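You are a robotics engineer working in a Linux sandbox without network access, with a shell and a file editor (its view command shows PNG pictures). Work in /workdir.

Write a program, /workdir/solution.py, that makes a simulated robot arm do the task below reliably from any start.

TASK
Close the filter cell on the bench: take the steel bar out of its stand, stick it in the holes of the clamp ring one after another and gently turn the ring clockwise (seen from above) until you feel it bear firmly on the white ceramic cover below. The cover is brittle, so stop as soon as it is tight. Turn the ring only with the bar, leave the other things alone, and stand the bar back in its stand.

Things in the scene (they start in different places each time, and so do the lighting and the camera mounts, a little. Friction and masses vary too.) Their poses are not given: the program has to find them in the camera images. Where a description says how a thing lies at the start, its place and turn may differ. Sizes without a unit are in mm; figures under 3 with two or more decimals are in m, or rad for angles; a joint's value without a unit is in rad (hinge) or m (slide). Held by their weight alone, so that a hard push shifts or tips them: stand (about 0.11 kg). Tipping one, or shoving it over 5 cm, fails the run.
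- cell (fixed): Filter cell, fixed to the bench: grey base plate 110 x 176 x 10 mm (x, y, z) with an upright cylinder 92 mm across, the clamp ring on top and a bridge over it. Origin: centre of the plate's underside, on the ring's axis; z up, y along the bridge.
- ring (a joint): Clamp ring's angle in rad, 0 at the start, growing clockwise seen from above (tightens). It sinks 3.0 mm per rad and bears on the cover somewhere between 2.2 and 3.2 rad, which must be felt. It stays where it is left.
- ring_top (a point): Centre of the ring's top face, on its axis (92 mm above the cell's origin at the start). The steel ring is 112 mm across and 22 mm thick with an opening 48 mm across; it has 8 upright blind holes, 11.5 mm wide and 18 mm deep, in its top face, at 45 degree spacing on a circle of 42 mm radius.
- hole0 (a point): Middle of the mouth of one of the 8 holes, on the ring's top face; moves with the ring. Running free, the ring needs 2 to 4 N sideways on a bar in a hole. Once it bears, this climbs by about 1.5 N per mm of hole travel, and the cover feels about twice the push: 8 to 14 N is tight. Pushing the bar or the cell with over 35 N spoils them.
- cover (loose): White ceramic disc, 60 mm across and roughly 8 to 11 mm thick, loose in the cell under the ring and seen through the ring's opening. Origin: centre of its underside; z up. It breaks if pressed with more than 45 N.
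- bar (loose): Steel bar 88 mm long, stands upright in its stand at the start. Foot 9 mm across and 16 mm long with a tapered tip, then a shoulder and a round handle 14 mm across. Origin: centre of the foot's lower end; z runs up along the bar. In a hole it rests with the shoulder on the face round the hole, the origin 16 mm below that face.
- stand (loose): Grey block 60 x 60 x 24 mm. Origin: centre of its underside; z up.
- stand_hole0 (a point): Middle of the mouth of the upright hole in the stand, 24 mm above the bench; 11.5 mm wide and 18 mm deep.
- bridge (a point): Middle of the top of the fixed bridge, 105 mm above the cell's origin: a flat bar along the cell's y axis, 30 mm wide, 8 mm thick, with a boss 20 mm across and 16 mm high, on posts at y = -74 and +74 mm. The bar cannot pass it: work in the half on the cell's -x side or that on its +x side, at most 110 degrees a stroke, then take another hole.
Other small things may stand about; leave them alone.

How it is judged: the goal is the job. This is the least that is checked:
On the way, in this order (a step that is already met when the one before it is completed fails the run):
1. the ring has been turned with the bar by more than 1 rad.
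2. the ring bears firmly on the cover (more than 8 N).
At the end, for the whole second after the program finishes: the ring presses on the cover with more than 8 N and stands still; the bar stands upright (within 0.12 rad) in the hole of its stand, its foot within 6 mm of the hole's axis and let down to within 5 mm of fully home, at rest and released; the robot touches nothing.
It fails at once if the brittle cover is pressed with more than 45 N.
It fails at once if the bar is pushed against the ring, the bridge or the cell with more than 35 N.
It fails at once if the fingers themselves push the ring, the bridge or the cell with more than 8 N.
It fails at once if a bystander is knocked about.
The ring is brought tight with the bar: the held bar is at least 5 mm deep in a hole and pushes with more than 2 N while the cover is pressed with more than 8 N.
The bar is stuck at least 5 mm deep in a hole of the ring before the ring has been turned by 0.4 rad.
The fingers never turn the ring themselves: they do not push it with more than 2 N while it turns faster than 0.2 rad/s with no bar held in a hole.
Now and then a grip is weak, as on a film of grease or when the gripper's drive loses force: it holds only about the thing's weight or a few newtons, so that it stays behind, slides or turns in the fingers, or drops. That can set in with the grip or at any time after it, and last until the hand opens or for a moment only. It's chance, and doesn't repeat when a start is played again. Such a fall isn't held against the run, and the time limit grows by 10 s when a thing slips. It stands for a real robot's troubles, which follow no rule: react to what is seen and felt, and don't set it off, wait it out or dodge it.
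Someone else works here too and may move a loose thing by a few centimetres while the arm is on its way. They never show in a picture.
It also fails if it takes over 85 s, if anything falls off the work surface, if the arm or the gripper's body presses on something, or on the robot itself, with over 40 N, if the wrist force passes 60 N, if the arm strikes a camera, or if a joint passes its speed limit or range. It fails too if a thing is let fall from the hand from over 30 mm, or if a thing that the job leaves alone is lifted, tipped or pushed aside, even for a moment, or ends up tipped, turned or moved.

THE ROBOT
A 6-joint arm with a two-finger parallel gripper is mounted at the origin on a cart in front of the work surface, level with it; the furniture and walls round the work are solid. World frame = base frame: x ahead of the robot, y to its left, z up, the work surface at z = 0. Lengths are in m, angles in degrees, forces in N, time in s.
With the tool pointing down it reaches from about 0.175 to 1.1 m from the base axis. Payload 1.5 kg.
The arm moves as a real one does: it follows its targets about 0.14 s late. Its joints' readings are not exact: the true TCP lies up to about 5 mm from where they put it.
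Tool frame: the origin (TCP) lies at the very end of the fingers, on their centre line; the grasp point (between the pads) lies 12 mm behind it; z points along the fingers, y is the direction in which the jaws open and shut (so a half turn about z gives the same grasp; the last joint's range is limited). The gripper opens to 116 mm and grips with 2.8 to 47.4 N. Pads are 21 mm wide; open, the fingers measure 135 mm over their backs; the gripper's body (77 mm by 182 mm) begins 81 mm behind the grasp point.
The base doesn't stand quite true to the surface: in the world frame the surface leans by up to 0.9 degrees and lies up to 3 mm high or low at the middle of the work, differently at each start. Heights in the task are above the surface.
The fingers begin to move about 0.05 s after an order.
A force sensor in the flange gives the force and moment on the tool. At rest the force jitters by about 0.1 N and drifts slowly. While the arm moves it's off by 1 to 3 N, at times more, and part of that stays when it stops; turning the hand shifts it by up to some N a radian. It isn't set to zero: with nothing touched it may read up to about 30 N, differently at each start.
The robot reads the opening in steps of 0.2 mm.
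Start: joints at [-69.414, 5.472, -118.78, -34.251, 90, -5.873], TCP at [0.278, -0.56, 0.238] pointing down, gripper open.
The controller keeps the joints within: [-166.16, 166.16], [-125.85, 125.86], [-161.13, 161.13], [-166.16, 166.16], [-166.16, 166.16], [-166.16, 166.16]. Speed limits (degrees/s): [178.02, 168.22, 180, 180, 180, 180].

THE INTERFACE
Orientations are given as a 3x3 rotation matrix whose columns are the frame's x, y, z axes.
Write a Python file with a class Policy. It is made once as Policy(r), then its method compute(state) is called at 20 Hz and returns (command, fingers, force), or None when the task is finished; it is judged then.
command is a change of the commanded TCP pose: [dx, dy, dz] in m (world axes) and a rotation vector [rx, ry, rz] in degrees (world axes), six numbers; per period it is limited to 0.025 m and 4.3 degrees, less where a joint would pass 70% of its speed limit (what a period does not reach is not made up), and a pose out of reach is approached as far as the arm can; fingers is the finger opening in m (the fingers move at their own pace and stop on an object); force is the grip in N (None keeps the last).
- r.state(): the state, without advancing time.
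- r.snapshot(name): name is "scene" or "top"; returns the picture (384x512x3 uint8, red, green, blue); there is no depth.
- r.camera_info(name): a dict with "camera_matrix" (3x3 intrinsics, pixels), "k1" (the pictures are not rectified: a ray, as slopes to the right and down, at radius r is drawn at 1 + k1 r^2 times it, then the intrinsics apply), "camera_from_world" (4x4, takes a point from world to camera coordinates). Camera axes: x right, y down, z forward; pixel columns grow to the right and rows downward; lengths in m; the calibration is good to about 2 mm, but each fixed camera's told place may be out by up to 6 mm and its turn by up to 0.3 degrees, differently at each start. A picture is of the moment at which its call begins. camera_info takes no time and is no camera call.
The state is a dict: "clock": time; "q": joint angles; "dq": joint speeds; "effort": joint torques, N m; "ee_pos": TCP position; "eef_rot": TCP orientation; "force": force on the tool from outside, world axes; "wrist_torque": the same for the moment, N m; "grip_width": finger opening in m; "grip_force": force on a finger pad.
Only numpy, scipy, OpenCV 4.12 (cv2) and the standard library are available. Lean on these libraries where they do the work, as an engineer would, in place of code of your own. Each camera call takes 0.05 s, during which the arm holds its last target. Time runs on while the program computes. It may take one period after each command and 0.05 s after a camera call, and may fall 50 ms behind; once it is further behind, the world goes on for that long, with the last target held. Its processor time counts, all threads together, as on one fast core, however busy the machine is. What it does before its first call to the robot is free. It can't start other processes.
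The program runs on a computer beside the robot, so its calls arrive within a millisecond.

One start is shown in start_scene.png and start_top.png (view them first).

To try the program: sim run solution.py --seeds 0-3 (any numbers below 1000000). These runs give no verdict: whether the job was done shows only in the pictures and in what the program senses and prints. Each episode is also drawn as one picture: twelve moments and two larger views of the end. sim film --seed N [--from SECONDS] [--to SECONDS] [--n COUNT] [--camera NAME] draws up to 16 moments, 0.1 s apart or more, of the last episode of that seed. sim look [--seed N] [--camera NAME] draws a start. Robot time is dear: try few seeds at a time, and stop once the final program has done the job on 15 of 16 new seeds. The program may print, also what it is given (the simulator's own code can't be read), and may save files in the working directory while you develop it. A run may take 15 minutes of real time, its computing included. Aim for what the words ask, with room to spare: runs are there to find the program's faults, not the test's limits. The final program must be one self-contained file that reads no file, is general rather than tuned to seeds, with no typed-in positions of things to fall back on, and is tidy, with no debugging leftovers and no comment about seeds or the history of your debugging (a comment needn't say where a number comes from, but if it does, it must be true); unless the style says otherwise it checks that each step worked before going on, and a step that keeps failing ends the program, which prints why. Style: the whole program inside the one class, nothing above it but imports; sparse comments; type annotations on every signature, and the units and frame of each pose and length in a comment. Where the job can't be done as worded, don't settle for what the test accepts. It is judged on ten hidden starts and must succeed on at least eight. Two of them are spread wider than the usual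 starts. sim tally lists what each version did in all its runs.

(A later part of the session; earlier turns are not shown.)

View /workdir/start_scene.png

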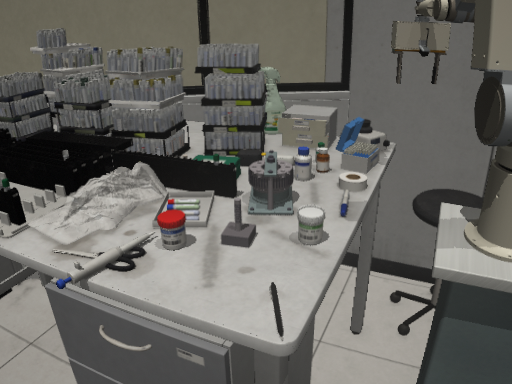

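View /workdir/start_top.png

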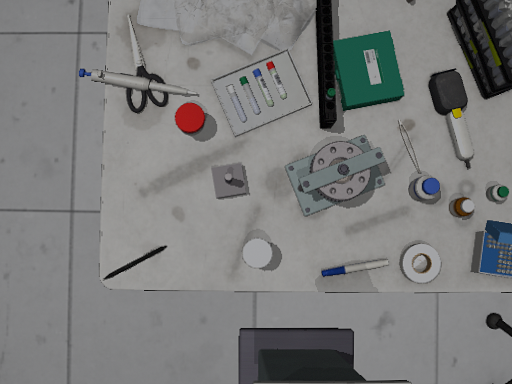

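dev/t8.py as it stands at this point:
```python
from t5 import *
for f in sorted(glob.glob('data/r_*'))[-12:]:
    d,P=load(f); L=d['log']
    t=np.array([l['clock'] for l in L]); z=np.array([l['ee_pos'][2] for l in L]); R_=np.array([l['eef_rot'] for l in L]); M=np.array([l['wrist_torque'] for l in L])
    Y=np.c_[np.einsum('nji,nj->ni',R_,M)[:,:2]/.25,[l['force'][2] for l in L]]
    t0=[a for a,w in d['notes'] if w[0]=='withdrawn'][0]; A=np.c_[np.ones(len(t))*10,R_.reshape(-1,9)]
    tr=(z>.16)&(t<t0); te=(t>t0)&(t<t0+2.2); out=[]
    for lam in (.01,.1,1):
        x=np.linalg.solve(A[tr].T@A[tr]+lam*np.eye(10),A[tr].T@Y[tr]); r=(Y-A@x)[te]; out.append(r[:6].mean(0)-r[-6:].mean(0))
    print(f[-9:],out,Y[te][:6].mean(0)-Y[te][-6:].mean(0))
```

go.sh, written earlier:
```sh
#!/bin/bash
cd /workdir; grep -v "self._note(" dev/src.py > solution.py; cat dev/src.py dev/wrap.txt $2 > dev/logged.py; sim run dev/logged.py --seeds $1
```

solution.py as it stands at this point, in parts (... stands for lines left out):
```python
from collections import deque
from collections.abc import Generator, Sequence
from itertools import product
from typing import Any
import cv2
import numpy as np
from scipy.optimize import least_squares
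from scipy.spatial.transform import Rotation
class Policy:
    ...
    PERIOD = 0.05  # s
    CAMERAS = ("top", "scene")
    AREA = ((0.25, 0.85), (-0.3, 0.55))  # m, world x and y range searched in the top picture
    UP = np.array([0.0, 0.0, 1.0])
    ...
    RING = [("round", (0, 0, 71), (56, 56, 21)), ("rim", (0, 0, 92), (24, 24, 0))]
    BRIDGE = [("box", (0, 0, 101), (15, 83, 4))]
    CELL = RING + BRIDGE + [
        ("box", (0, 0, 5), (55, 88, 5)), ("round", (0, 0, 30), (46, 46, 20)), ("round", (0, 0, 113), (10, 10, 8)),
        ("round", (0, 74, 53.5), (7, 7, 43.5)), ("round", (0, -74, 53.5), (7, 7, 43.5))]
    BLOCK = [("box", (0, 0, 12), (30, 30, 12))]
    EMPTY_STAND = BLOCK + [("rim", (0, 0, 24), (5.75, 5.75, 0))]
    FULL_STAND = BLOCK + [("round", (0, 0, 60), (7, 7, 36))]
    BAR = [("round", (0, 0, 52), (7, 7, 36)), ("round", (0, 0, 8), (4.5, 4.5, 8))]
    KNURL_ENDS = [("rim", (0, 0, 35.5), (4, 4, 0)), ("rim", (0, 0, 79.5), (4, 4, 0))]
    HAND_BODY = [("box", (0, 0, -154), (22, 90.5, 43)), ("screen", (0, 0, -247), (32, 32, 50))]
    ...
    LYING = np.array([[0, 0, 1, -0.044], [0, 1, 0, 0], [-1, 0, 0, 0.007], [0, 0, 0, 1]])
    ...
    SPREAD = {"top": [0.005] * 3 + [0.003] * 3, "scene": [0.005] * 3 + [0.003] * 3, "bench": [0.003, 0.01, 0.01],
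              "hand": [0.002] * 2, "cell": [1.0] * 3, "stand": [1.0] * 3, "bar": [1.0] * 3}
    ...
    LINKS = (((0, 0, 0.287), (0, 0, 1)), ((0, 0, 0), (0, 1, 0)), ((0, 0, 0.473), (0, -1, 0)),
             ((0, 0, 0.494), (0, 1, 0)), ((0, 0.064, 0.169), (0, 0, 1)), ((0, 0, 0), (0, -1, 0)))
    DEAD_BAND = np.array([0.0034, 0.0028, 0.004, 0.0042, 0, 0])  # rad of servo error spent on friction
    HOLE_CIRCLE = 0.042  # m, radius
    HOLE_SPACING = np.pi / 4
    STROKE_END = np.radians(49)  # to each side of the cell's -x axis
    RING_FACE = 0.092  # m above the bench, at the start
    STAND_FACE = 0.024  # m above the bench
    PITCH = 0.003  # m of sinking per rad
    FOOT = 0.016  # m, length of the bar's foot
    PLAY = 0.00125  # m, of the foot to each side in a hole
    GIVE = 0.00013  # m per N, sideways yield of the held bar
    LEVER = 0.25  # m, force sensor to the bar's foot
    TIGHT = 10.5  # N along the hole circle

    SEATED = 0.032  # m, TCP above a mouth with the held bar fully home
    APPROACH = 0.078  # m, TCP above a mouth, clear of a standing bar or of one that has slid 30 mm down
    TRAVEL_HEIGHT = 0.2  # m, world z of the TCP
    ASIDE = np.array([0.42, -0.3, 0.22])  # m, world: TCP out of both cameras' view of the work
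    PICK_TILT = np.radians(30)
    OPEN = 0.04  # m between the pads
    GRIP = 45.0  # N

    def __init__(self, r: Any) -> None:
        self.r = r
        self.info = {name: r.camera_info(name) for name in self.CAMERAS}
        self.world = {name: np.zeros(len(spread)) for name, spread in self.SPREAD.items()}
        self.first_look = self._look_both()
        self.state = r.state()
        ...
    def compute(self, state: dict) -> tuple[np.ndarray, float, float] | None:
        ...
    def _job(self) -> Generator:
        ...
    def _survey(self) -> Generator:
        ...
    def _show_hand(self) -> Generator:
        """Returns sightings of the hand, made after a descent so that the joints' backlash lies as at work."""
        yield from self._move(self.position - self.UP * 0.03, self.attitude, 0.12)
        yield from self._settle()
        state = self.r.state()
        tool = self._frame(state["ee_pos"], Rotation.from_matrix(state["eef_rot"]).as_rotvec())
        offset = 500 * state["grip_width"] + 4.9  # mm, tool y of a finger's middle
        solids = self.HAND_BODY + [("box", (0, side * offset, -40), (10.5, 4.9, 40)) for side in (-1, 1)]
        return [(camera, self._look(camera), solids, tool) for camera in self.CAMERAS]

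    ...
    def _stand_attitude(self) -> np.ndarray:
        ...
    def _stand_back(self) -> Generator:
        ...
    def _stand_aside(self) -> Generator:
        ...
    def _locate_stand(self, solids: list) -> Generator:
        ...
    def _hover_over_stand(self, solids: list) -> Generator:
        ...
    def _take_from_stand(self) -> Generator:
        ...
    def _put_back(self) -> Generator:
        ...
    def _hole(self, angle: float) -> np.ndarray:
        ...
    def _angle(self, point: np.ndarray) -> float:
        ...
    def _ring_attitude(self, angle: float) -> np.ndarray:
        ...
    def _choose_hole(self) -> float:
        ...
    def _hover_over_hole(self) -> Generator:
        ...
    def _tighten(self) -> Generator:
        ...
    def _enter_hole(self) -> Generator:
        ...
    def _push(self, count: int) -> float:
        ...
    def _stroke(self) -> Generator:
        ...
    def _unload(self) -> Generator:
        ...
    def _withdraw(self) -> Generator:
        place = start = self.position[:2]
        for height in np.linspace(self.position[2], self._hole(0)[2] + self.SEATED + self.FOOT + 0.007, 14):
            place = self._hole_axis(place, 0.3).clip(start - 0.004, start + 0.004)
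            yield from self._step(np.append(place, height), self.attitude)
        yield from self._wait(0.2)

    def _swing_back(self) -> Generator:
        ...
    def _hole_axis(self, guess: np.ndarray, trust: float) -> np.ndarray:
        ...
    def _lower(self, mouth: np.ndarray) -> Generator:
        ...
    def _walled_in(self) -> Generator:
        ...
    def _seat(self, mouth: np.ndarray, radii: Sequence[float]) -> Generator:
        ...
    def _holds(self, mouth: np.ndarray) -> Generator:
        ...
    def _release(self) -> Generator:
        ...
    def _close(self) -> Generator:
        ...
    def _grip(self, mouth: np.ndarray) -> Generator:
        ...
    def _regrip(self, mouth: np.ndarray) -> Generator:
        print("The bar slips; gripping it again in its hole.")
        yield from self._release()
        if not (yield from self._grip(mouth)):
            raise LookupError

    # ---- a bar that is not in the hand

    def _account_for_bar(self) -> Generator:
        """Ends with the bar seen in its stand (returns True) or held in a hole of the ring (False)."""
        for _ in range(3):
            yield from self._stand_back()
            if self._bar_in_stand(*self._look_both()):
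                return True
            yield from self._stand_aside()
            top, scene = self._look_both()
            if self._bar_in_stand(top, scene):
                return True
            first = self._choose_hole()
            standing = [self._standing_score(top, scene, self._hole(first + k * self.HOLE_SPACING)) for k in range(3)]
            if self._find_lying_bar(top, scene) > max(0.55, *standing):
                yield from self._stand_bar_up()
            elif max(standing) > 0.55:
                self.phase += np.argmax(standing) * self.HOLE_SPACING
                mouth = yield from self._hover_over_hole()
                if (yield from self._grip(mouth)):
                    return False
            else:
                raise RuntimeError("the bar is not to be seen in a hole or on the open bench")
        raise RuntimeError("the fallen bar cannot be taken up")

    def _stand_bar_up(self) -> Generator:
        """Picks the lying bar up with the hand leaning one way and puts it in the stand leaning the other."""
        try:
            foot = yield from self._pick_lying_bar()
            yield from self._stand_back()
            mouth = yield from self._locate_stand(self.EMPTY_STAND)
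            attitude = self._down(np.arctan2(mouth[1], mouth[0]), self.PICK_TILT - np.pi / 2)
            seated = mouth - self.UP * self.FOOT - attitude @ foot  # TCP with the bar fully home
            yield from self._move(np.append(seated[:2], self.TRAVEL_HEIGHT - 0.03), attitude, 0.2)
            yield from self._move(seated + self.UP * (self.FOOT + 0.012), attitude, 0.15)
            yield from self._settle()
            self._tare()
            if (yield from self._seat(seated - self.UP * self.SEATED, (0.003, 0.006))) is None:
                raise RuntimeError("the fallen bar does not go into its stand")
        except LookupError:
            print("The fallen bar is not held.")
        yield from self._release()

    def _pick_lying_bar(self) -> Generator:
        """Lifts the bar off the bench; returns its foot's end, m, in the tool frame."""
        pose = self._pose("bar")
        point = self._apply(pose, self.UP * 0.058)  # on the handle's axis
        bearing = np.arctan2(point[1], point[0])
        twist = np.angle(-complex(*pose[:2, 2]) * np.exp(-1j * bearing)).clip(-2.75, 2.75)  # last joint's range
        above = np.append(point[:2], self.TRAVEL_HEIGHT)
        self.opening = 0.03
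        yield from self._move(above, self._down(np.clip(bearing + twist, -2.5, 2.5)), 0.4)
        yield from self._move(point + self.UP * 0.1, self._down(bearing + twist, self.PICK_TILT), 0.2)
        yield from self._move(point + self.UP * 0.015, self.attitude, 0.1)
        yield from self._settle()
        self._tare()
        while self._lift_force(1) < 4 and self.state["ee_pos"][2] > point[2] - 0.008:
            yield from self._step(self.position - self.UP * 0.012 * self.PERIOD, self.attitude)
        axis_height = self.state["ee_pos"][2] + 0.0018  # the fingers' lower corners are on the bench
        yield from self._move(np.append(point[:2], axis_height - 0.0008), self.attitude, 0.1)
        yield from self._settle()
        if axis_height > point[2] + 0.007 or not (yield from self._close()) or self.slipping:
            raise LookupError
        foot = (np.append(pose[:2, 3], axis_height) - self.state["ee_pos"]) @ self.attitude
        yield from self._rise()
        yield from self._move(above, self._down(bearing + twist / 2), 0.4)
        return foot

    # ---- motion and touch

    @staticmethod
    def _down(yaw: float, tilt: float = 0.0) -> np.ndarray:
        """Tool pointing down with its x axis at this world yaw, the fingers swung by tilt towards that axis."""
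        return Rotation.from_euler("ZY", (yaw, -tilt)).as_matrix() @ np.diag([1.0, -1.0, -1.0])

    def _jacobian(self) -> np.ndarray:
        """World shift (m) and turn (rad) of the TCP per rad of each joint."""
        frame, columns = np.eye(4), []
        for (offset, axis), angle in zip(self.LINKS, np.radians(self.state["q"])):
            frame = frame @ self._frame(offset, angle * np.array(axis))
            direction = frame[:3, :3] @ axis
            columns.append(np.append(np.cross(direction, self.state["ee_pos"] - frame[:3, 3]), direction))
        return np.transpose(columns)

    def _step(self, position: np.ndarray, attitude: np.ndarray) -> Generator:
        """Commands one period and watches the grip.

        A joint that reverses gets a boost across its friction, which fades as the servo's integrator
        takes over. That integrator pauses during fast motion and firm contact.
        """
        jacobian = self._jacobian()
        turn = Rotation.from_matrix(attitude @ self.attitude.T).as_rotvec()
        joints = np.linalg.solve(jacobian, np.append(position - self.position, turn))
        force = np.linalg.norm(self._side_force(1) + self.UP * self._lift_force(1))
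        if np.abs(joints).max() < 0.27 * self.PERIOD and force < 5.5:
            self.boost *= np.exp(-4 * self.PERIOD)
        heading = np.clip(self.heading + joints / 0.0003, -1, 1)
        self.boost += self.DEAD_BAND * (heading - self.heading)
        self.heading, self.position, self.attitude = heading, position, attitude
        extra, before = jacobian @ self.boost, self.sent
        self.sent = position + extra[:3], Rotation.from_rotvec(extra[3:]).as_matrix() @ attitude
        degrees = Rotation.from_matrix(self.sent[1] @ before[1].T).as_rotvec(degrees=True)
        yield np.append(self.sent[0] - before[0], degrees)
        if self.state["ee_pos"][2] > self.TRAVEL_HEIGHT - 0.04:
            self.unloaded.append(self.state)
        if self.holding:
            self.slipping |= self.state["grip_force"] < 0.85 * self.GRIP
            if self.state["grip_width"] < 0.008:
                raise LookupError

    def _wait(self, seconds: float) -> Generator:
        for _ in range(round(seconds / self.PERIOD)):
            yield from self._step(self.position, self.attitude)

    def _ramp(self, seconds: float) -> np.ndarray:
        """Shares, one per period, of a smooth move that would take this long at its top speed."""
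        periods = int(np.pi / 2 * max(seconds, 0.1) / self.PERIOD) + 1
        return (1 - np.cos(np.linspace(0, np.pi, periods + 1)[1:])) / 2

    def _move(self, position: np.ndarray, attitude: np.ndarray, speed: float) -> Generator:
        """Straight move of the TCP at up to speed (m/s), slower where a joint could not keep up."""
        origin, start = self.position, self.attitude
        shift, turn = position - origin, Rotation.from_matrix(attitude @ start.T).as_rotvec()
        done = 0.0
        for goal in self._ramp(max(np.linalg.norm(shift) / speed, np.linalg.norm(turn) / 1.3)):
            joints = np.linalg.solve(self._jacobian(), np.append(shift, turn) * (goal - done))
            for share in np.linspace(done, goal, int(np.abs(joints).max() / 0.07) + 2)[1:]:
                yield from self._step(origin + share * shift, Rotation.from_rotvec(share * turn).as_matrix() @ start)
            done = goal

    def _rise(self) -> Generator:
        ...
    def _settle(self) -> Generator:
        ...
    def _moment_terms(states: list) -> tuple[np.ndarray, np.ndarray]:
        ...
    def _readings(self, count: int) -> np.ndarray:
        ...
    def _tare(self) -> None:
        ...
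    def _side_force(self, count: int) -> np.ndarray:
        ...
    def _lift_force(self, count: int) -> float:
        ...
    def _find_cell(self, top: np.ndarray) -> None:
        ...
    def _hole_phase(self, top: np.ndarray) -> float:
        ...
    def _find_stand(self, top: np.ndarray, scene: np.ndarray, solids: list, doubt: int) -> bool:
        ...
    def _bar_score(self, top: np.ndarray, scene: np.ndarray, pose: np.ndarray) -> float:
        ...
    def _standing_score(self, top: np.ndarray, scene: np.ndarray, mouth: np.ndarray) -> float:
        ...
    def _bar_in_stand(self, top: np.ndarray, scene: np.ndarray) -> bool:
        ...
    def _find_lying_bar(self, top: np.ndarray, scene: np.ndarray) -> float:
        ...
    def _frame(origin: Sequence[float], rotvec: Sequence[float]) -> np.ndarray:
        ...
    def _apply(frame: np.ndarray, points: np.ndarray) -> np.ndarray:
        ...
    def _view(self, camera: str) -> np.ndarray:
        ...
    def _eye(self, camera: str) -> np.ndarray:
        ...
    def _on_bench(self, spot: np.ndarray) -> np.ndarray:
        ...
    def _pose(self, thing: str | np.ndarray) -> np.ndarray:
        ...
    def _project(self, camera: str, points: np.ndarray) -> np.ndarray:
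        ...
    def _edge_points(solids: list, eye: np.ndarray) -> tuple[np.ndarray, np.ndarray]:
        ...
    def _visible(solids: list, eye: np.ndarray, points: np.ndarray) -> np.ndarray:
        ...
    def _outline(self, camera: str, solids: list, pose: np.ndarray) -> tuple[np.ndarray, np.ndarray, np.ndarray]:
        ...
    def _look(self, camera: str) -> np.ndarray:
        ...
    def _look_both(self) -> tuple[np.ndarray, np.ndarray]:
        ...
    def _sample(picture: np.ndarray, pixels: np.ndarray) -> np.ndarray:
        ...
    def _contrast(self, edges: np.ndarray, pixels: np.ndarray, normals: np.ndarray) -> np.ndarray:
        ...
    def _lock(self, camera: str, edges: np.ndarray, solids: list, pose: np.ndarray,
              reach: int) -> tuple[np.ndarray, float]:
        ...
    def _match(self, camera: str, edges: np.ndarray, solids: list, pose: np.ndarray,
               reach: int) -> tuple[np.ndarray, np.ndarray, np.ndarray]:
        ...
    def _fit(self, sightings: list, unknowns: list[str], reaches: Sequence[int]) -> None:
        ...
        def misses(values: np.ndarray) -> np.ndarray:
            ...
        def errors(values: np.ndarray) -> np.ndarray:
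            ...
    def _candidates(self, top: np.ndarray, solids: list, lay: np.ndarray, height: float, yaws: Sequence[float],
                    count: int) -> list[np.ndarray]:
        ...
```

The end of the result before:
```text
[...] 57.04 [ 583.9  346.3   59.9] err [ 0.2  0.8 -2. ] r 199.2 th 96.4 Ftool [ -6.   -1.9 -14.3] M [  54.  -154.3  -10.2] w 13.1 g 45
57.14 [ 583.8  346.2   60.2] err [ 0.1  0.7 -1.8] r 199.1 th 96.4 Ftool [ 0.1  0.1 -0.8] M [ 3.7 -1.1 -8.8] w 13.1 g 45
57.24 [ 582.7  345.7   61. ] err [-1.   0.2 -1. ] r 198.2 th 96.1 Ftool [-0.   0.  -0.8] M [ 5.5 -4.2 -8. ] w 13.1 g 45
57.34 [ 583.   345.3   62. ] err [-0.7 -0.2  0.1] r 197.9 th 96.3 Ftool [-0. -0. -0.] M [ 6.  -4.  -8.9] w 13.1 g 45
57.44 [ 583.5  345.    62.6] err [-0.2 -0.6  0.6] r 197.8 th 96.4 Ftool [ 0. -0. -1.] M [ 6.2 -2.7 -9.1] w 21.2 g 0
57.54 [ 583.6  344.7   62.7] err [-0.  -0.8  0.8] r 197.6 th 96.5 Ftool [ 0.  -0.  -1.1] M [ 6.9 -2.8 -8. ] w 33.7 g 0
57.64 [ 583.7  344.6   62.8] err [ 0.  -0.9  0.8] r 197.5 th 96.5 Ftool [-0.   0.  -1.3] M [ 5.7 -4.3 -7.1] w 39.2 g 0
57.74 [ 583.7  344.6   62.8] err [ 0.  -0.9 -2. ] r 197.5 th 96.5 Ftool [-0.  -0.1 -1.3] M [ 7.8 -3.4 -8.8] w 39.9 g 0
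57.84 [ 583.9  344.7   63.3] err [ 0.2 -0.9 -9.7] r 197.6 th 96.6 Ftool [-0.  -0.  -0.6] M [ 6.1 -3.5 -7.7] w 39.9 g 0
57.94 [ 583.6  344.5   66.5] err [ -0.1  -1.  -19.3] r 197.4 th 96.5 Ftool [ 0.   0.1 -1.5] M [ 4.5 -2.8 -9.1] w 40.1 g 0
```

```bash
cd /workdir && python3 - <<'E'
s=open('dev/src.py').read()
s=s.replace("""        above = np.append(point[:2], self.TRAVEL_HEIGHT)
        self.opening = 0.03
        yield from self._move(above, self._down(np.clip(bearing + twist, -2.5, 2.5)), 0.4)
        yield from self._move(point + self.UP * 0.1, self._down(bearing + twist, self.PICK_TILT), 0.2)
        yield from self._move(point + self.UP * 0.015, self.attitude, 0.1)
""","""        above, leaning = np.append(point[:2], self.TRAVEL_HEIGHT), self._down(bearing + twist, self.PICK_TILT)
        if self._hits_cell(point, leaning):
            raise RuntimeError("the fallen bar lies too close to the cell to be taken up")
        self.opening = 0.03
        yield from self._move(above, self._down(np.clip(bearing + twist, -2.5, 2.5)), 0.4)
        yield from self._move(point + self.UP * 0.1, leaning, 0.2)
        yield from self._move(point + self.UP * 0.015, leaning, 0.1)
""")
s=s.replace("""        yield from self._move(np.append(point[:2], axis_height - 0.0008), self.attitude, 0.1)
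        yield from self._settle()
        if axis_height > point[2] + 0.007 or not (yield from self._close()) or self.slipping:
            raise LookupError
""","""        if axis_height > point[2] + 0.007:
            yield from self._rise()
            raise RuntimeError("something keeps the hand from the fallen bar")
        yield from self._move(np.append(point[:2], axis_height - 0.0008), leaning, 0.1)
        yield from self._settle()
        if not (yield from self._close()) or self.slipping:
            raise LookupError
""")
s=s.replace("""        return foot

""","""        return foot

    def _hits_cell(self, position: np.ndarray, attitude: np.ndarray) -> bool:
        \"\"\"Whether the hand, coming down to this TCP position, would pass within 4 mm of the cell.\"\"\"
        edges, _ = self._edge_points(self.HAND_BODY + self._fingers(0.03), np.zeros(3))  # mm, tool frame
        local = 1e3 * self._apply(np.linalg.inv(self._pose("cell")), position + edges @ attitude.T / 1e3)  # mm, cell
        gaps = [np.c_[np.abs(local - centre)[:, :2], local[:, 2] - centre[2]] - half for _, centre, half in self.CELL]
        return bool((np.max(gaps, axis=2) < 4).any())

""",1)
s=s.replace("""        offset = 500 * state["grip_width"] + 4.9  # mm, tool y of a finger's middle
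        solids = self.HAND_BODY + [("box", (0, side * offset, -40), (10.5, 4.9, 40)) for side in (-1, 1)]
        return [(camera, self._look(camera), solids, tool) for camera in self.CAMERAS]
""","""        solids = self.HAND_BODY + self._fingers(state["grip_width"])
        return [(camera, self._look(camera), solids, tool) for camera in self.CAMERAS]

    @staticmethod
    def _fingers(opening: float) -> list:
        \"\"\"The fingers as solids in the tool frame, at this opening (m).\"\"\"
        return [("box", (0, side * (500 * opening + 4.9), -40), (10.5, 4.9, 40)) for side in (-1, 1)]
""")
open('dev/src.py','w').write(s)
E
cat > dev/t7.py <<'E'
import sys,pickle,glob; sys.path.insert(0,'dev')
from src import *
d=pickle.load(open('data/r_1799217625001202310.pkl','rb'))
p=Policy.__new__(Policy); p.world=d['world']
pose=p._pose('bar')
for k in range(0,80,10):
    point=p._apply(pose,p.UP*(0.058-k/1e3)); b=np.arctan2(point[1],point[0]); tw=np.angle(-complex(*pose[:2,2])*np.exp(-1j*b))
    print(k,p._hits_cell(point,p._down(b+tw,p.PICK_TILT)),p._hits_cell(point,p._down(b+tw)))
E
python3 dev/t7.py && dev/go.sh 20 dev/drop.txt
```

```text
0 True False
10 True False
20 False False
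30 False False
40 False False
50 False False
60 False False
70 False False
seed 20: ran (18.66 s, 1.51 s of it while the program computed)
  peaks (forces smoothed over 0.04 s; joint_speed as a share of its limit): {'wrist_N': 13.07, 'joint_speed': 0.42}
  printed:
    0.1 stand scores [0.78 0.46]
    6.2 world {'top': [4.1, 1.8, 1.4, -2.1, 2.1, 0.5], 'scene': [6.3, -0.7, 0.3, 1.4, 1.8, 1.5], 'bench': [2.8, -5.8, -6.8], 'hand': [0.4, -0.3], 'cell': [554.1, 28.4, 47.0], 'stand': [390.0, 224.8, 945.6], 'bar': [0.0, 0.0, 0.0]} -0.0 [0.71 0.69 0.69 0.7 ]
    6.2 stand scores [0.79 0.48]
    8.2 hover check [0 0] [389.75 224.96  25.11]
    9.9 gripped 0.013072 45 [0.01 0.01 0.  ]
    10.3 contact [0.68 0.1  0.28] place [0. 0.] [-2.02 -0.7  -0.01] 9.6
    inject drop 12.1833
    The bar has left the hand.
    14.1 stand scores [0.78 0.6 ]
    14.1 bar in stand 0.5213706
    16.6 stand scores [0.75 0.49]
    16.6 bar in stand 0.2894729
    16.6 ring scores [0.3  0.21 0.26]
    16.6 lying [1.06 1.16] [ 454.87   75.05 4970.71] 0.56594616
    Stopped at 16.6 s: the fallen bar lies too close to the cell to be taken up.
    data/r_1799217741228734319.pkl
seed 20 drawn, picture: /workdir/pics/film_62_20.png
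1 run
```

```bash
cd /workdir && sed -i 's/r_1799217625001202310/r_1799217741228734319/' dev/t7.py && python3 dev/t7.py
```

View /workdir/pics/film_62_20.png

```text
0 True False
10 True False
20 True False
30 True False
40 True False
50 True False
60 True False
70 True False
```

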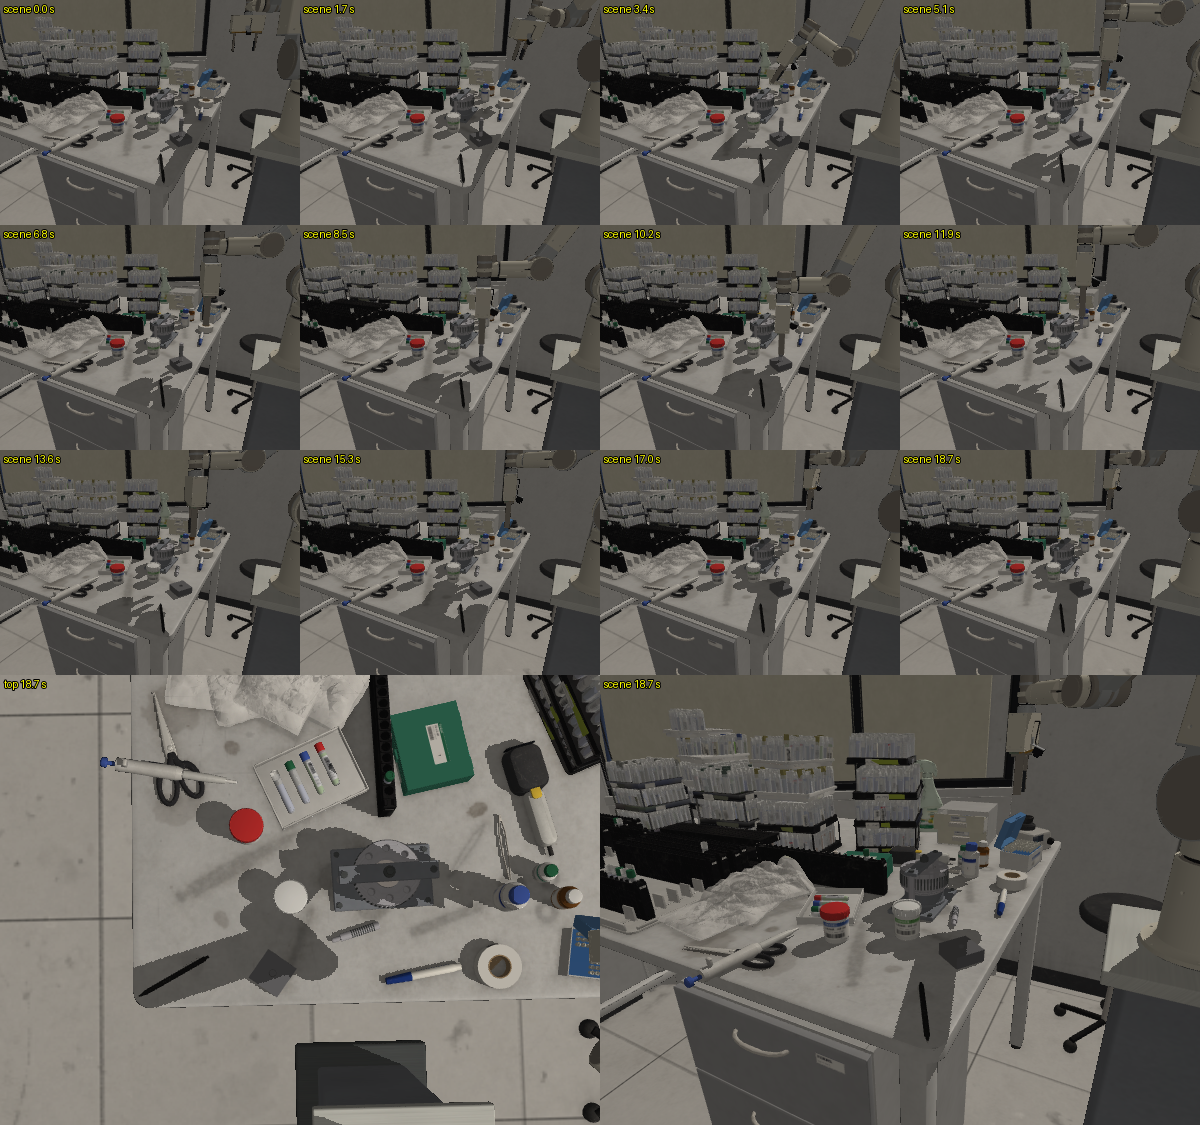

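```bash
cd /workdir && cp dev/src.py dev/v4.py && python3 - <<'E'
s=open('dev/src.py').read()
a=s.index("    def _account_for_bar(self)")
b=s.index("    # ---- motion and touch")
new='''    def _account_for_bar(self) -> Generator:
        """Ends with the bar seen in its stand (returns True) or held in a hole of the ring (False)."""
        for _ in range(4):
            yield from self._stand_back()
            if self._bar_in_stand(*self._look_both()):
                return True
            yield from self._stand_aside()
            top, scene = self._look_both()
            if self._bar_in_stand(top, scene):
                return True
            first = self._choose_hole()
            standing = [self._standing_score(top, scene, self._hole(first + k * self.HOLE_SPACING)) for k in range(3)]
            self._note("ring scores", np.array(standing))
            lying = self._find_lying_bar(top, scene)
            if max(standing) > max(0.6, lying):
                self.phase += np.argmax(standing) * self.HOLE_SPACING
                mouth = yield from self._hover_over_hole()
                if (yield from self._grip(mouth)):
                    return False
            elif lying > 0.48:
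                try:
                    if self._hits_cell(self.world["bar"], self.PICK_TILT):
                        yield from self._lay_clear_of_cell(top)
                    yield from self._stand_bar_up()
                except LookupError:
                    print("The fallen bar is not held.")
                yield from self._release()
            else:
                raise RuntimeError("the bar is not to be seen in a hole or on the open bench")
        raise RuntimeError("the fallen bar cannot be taken up")

    def _lying_grasp(self, spot: np.ndarray) -> tuple[np.ndarray, float, float]:
        """The point to grip on a bar lying at spot, its world bearing, and the hand's yaw from that bearing."""
        pose = self._on_bench(spot) @ self.LYING
        point = self._apply(pose, self.UP * 0.058)
        bearing = np.arctan2(point[1], point[0])
        twist = np.angle(-complex(*pose[:2, 2]) * np.exp(-1j * bearing))
        return point, bearing, twist.clip(-2.75, 2.75)  # the last joint's range

    def _hits_cell(self, spot: np.ndarray, tilt: float) -> bool:
        """Whether the hand, coming down on a bar lying at spot, would pass within 4 mm of the cell."""
        point, bearing, twist = self._lying_grasp(spot)
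        edges, _ = self._edge_points(self.HAND_BODY + self._fingers(self.PICK_OPEN), np.zeros(3))  # mm, tool frame
        edges = point + edges @ self._down(bearing + twist, tilt).T / 1e3
        local = 1e3 * self._apply(np.linalg.inv(self._pose("cell")), edges)  # mm, cell frame
        gaps = [np.c_[np.abs(local - centre)[:, :2], local[:, 2] - centre[2]] - half for _, centre, half in self.CELL]
        return bool((np.max(gaps, axis=2) < 4).any())

    def _grip_lying_bar(self, tilt: float) -> Generator:
        """Feels for the bench and grips the bar there; returns its foot's end, m, in the tool frame."""
        point, bearing, twist = self._lying_grasp(self.world["bar"])
        attitude = self._down(bearing + twist, tilt)
        self.opening = self.PICK_OPEN
        if self.position[2] > self.TRAVEL_HEIGHT - 0.04:
            halfway = self._down(np.clip(bearing + twist, -2.5, 2.5))
            yield from self._move(np.append(point[:2], self.TRAVEL_HEIGHT), halfway, 0.4)
            yield from self._move(point + self.UP * 0.1, attitude, 0.2)
        yield from self._move(point + self.UP * 0.015, attitude, 0.1)
        yield from self._settle()
        self._tare()
        while self._lift_force(1) < 4 and self.state["ee_pos"][2] > point[2] - 0.011:
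            yield from self._step(self.position - self.UP * 0.012 * self.PERIOD, attitude)
        touch = self.state["ee_pos"][2]
        axis_height = touch + 0.007 - 0.0105 * np.sin(tilt)  # the fingers' lower corners are on the bench
        self._note("bench", axis_height - point[2])
        if axis_height > point[2] + 0.007:
            yield from self._rise()
            raise RuntimeError("something keeps the hand from the fallen bar")
        yield from self._move(np.append(point[:2], touch + 0.001), attitude, 0.1)
        yield from self._settle()
        if not (yield from self._close()) or self.slipping:
            raise LookupError
        return (np.append(self._pose("bar")[:2, 3], axis_height) - self.state["ee_pos"]) @ attitude

    def _lay_clear_of_cell(self, top: np.ndarray) -> Generator:
        """Carries the lying bar to the barest place nearby where the leaning hand has room."""
        spot = self.world["bar"]
        room = np.array(list(product(np.arange(-0.06, 0.061, 0.002), np.arange(-0.03, 0.031, 0.002), [0])))  # m
        edges = np.linalg.norm(top, axis=2)
        shifts = [np.array([x, y, 0]) for x, y in product(np.arange(-0.08, 0.081, 0.02), repeat=2)]
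        shifts.sort(key=lambda shift: self._sample(
            edges, self._project("top", self._apply(self._on_bench(spot + shift), room[None]))).mean())
        shift = next((shift for shift in shifts if not self._hits_cell(spot + shift, self.PICK_TILT)), None)
        self._note("shift", shift)
        if shift is None or self._hits_cell(spot, 0.0):
            raise RuntimeError("the fallen bar lies too close to the cell to be taken up")
        yield from self._grip_lying_bar(0.0)
        start, rise = self.position, self._lying_grasp(spot + shift)[0] - self._lying_grasp(spot)[0]
        for position in (start + self.UP * 0.08, start + rise + self.UP * 0.08, start + rise + self.UP * 0.001):
            yield from self._move(position, self.attitude, 0.15)
        yield from self._settle()
        self.world["bar"] = spot + shift
        yield from self._release()
        yield from self._move(self.position + self.UP * 0.02, self.attitude, 0.1)

    def _stand_bar_up(self) -> Generator:
        """Picks the lying bar up with the hand leaning one way and puts it in the stand leaning the other."""
        point, bearing, twist = self._lying_grasp(self.world["bar"])
        foot = yield from self._grip_lying_bar(self.PICK_TILT)
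        yield from self._rise()
        yield from self._move(np.append(point[:2], self.TRAVEL_HEIGHT), self._down(bearing + twist / 2), 0.4)
        yield from self._stand_back()
        mouth = yield from self._locate_stand(self.EMPTY_STAND)
        attitude = self._down(np.arctan2(mouth[1], mouth[0]), self.PICK_TILT - np.pi / 2)
        seated = mouth - self.UP * self.FOOT - attitude @ foot  # TCP with the bar fully home
        yield from self._move(np.append(seated[:2], self.TRAVEL_HEIGHT - 0.03), attitude, 0.2)
        yield from self._move(seated + self.UP * (self.FOOT + 0.012), attitude, 0.15)
        yield from self._settle()
        self._tare()
        if (yield from self._seat(seated - self.UP * self.SEATED, (0.003, 0.006))) is None:
            raise RuntimeError("the fallen bar does not go into its stand")

'''
s=s[:a]+new+s[b:]
s=s.replace("""    OPEN = 0.04  # m between the pads
""","""    OPEN = 0.04  # m between the pads
    PICK_OPEN = 0.03  # m between the pads, for a lying bar
""")
s=s.replace("start, rise = self.position, self._lying_grasp(spot + shift)[0] - self._lying_grasp(spot)[0]","start = self.position\n        end = start + self._lying_grasp(spot + shift)[0] - self._lying_grasp(spot)[0]")
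s=s.replace("(start + self.UP * 0.08, start + rise + self.UP * 0.08, start + rise + self.UP * 0.001)","(start + self.UP * 0.08, end + self.UP * 0.08, end + self.UP * 0.001)")
open('dev/src.py','w').write(s)
E
cat > dev/t8.py <<'E'
import sys,pickle,glob,time; sys.path.insert(0,'dev')
from src import *
out=[]
for f in ('data/r_1799217625001202310.pkl','data/r_1799217741228734319.pkl'):
    d=pickle.load(open(f,'rb'))
    im=[s for s in d['shots'] if s[0]=='top'][-1][2]
    class R:
        def snapshot(s,n): return im
    class P(Policy):
        def _note(s,*w): print(w); s.w=w
    p=P.__new__(P); p.world=d['world']; p.info=d['info']; p.r=R()
    t=time.process_time()
    try: next(p._lay_clear_of_cell(p._look('top')))
    except AttributeError as e: print(e)
    print(time.process_time()-t)
    im=im.copy()
    for sp,c in((p.world['bar'],(255,0,0)),(p.world['bar']+p.w[1],(0,255,0))):
        px=p._project('top',p._apply(p._on_bench(sp),np.array([[-.06,-.03,0],[.06,-.03,0],[.06,.03,0],[-.06,.03,0]])))
        cv2.polylines(im,[px.round().astype(np.int32)],True,c)
    out.append(im)
cv2.imwrite('pics/shift.png',np.hstack(out)[...,::-1])
E
python3 dev/t8.py
```

View /workdir/pics/shift.png

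```text
('shift', array([0.06, 0.08, 0.  ]))
'P' object has no attribute 'position'
0.05022603399999981
('shift', array([-0.04, -0.06,  0.  ]))
'P' object has no attribute 'position'
0.058058653999999876
```

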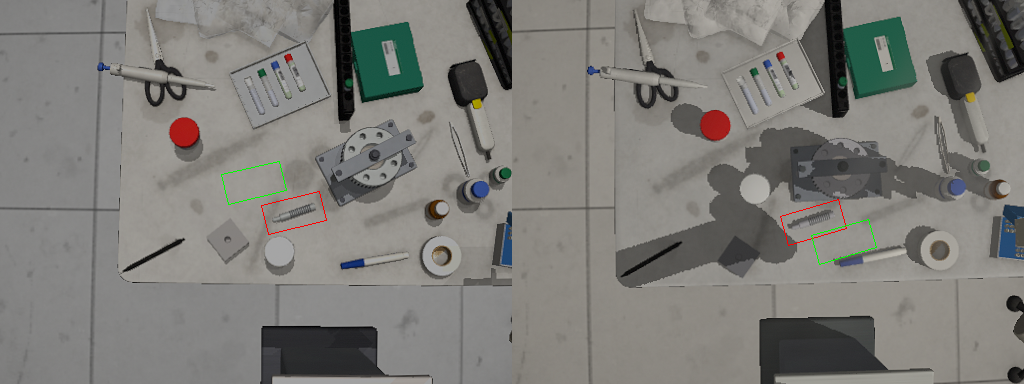

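```bash
cd /workdir && python3 - <<'E'
s=open('dev/src.py').read()
s=s.replace("np.arange(-0.06, 0.061, 0.002), np.arange(-0.03, 0.031, 0.002), [0])))  # m","np.arange(-60, 61, 2), np.arange(-40, 41, 2), [0]))) / 1e3  # m, about a spot")
s=s.replace("product(np.arange(-0.08, 0.081, 0.02), repeat=2)","product(np.arange(-0.12, 0.121, 0.02), repeat=2)")
s=s.replace("""        for position in (start + self.UP * 0.08, end + self.UP * 0.08, end + self.UP * 0.001):
            yield from self._move(position, self.attitude, 0.15)
""","""        for position in (start + self.UP * 0.13, end + self.UP * 0.13, end + self.UP * 0.002):
            yield from self._move(position, self.attitude, 0.2)
""")
s=s.replace("""        return (np.append(self._pose("bar")[:2, 3], axis_height) - self.state["ee_pos"]) @ attitude
""","""        foot = np.append(point[:2], axis_height) + self.PICK_POINT * self._down(bearing + twist)[:, 0]
        return (foot - self.state["ee_pos"]) @ attitude * (1, 0, 1)  # the jaws have centred the bar
""")
s=s.replace("self._apply(pose, self.UP * 0.058)","self._apply(pose, self.UP * self.PICK_POINT)")
s=s.replace("""    PICK_TILT = np.radians(30)
""","""    PICK_TILT = np.radians(30)
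    PICK_POINT = 0.058  # m along a lying bar from its foot's end
""")
open('dev/src.py','w').write(s)
E
python3 dev/t8.py; dev/go.sh 20 dev/drop.txt
```

```text
('shift', array([0.04, 0.12, 0.  ]))
'P' object has no attribute 'position'
0.07233231200000012
('shift', array([-0.12,  0.02,  0.  ]))
'P' object has no attribute 'position'
0.06397543399999983
seed 20: ran (33.62 s, 2.12 s of it while the program computed)
  peaks (forces smoothed over 0.04 s; joint_speed as a share of its limit): {'wrist_N': 16.67, 'joint_speed': 0.42}
  printed:
    0.1 stand scores [0.78 0.46]
    6.2 world {'top': [4.1, 1.8, 1.4, -2.1, 2.1, 0.5], 'scene': [6.3, -0.7, 0.3, 1.4, 1.8, 1.6], 'bench': [2.7, -5.8, -6.8], 'hand': [0.4, -0.3], 'cell': [554.1, 28.4, 47.1], 'stand': [390.0, 224.8, 945.6], 'bar': [0.0, 0.0, 0.0]} -0.0 [0.71 0.69 0.69 0.7 ]
    6.2 stand scores [0.79 0.48]
    8.3 hover check [0 0] [389.76 224.98  25.07]
    10.0 gripped 0.013072 45 [-0.03  0.04 -0.  ]
    10.4 contact [0.68 0.06 0.26] place [0. 0.] [-1.88 -0.64 -0.01] 9.4
    inject drop 12.225
    The bar has left the hand.
    14.2 stand scores [0.78 0.6 ]
    14.2 bar in stand 0.5118713
    16.6 stand scores [0.75 0.49]
    16.6 bar in stand 0.2807473
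    16.6 ring scores [0.29 0.21 0.27]
    16.6 lying [0.99 0.76] [ 460.79   97.5  1906.63] 0.6060107
    23.6 bench 0.0007438072349228077
    24.7 gripped 0.00946 3 [-0.31 -0.11  0.  ]
    The fallen bar is not held.
    29.2 stand scores [0.78 0.6 ]
    29.2 bar in stand 0.4733624
    31.6 stand scores [0.75 0.49]
    31.6 bar in stand 0.25764623
    31.6 ring scores [0.29 0.21 0.27]
    31.6 lying [0.72 0.74] [ 471.66   79.98 4981.79] 0.5546119
    31.6 shift [-0.02 -0.12  0.  ]
    Stopped at 31.6 s: the fallen bar lies too close to the cell to be taken up.
    data/r_1799217897792290388.pkl
seed 20 drawn, picture: /workdir/pics/film_63_20.png
1 run
```

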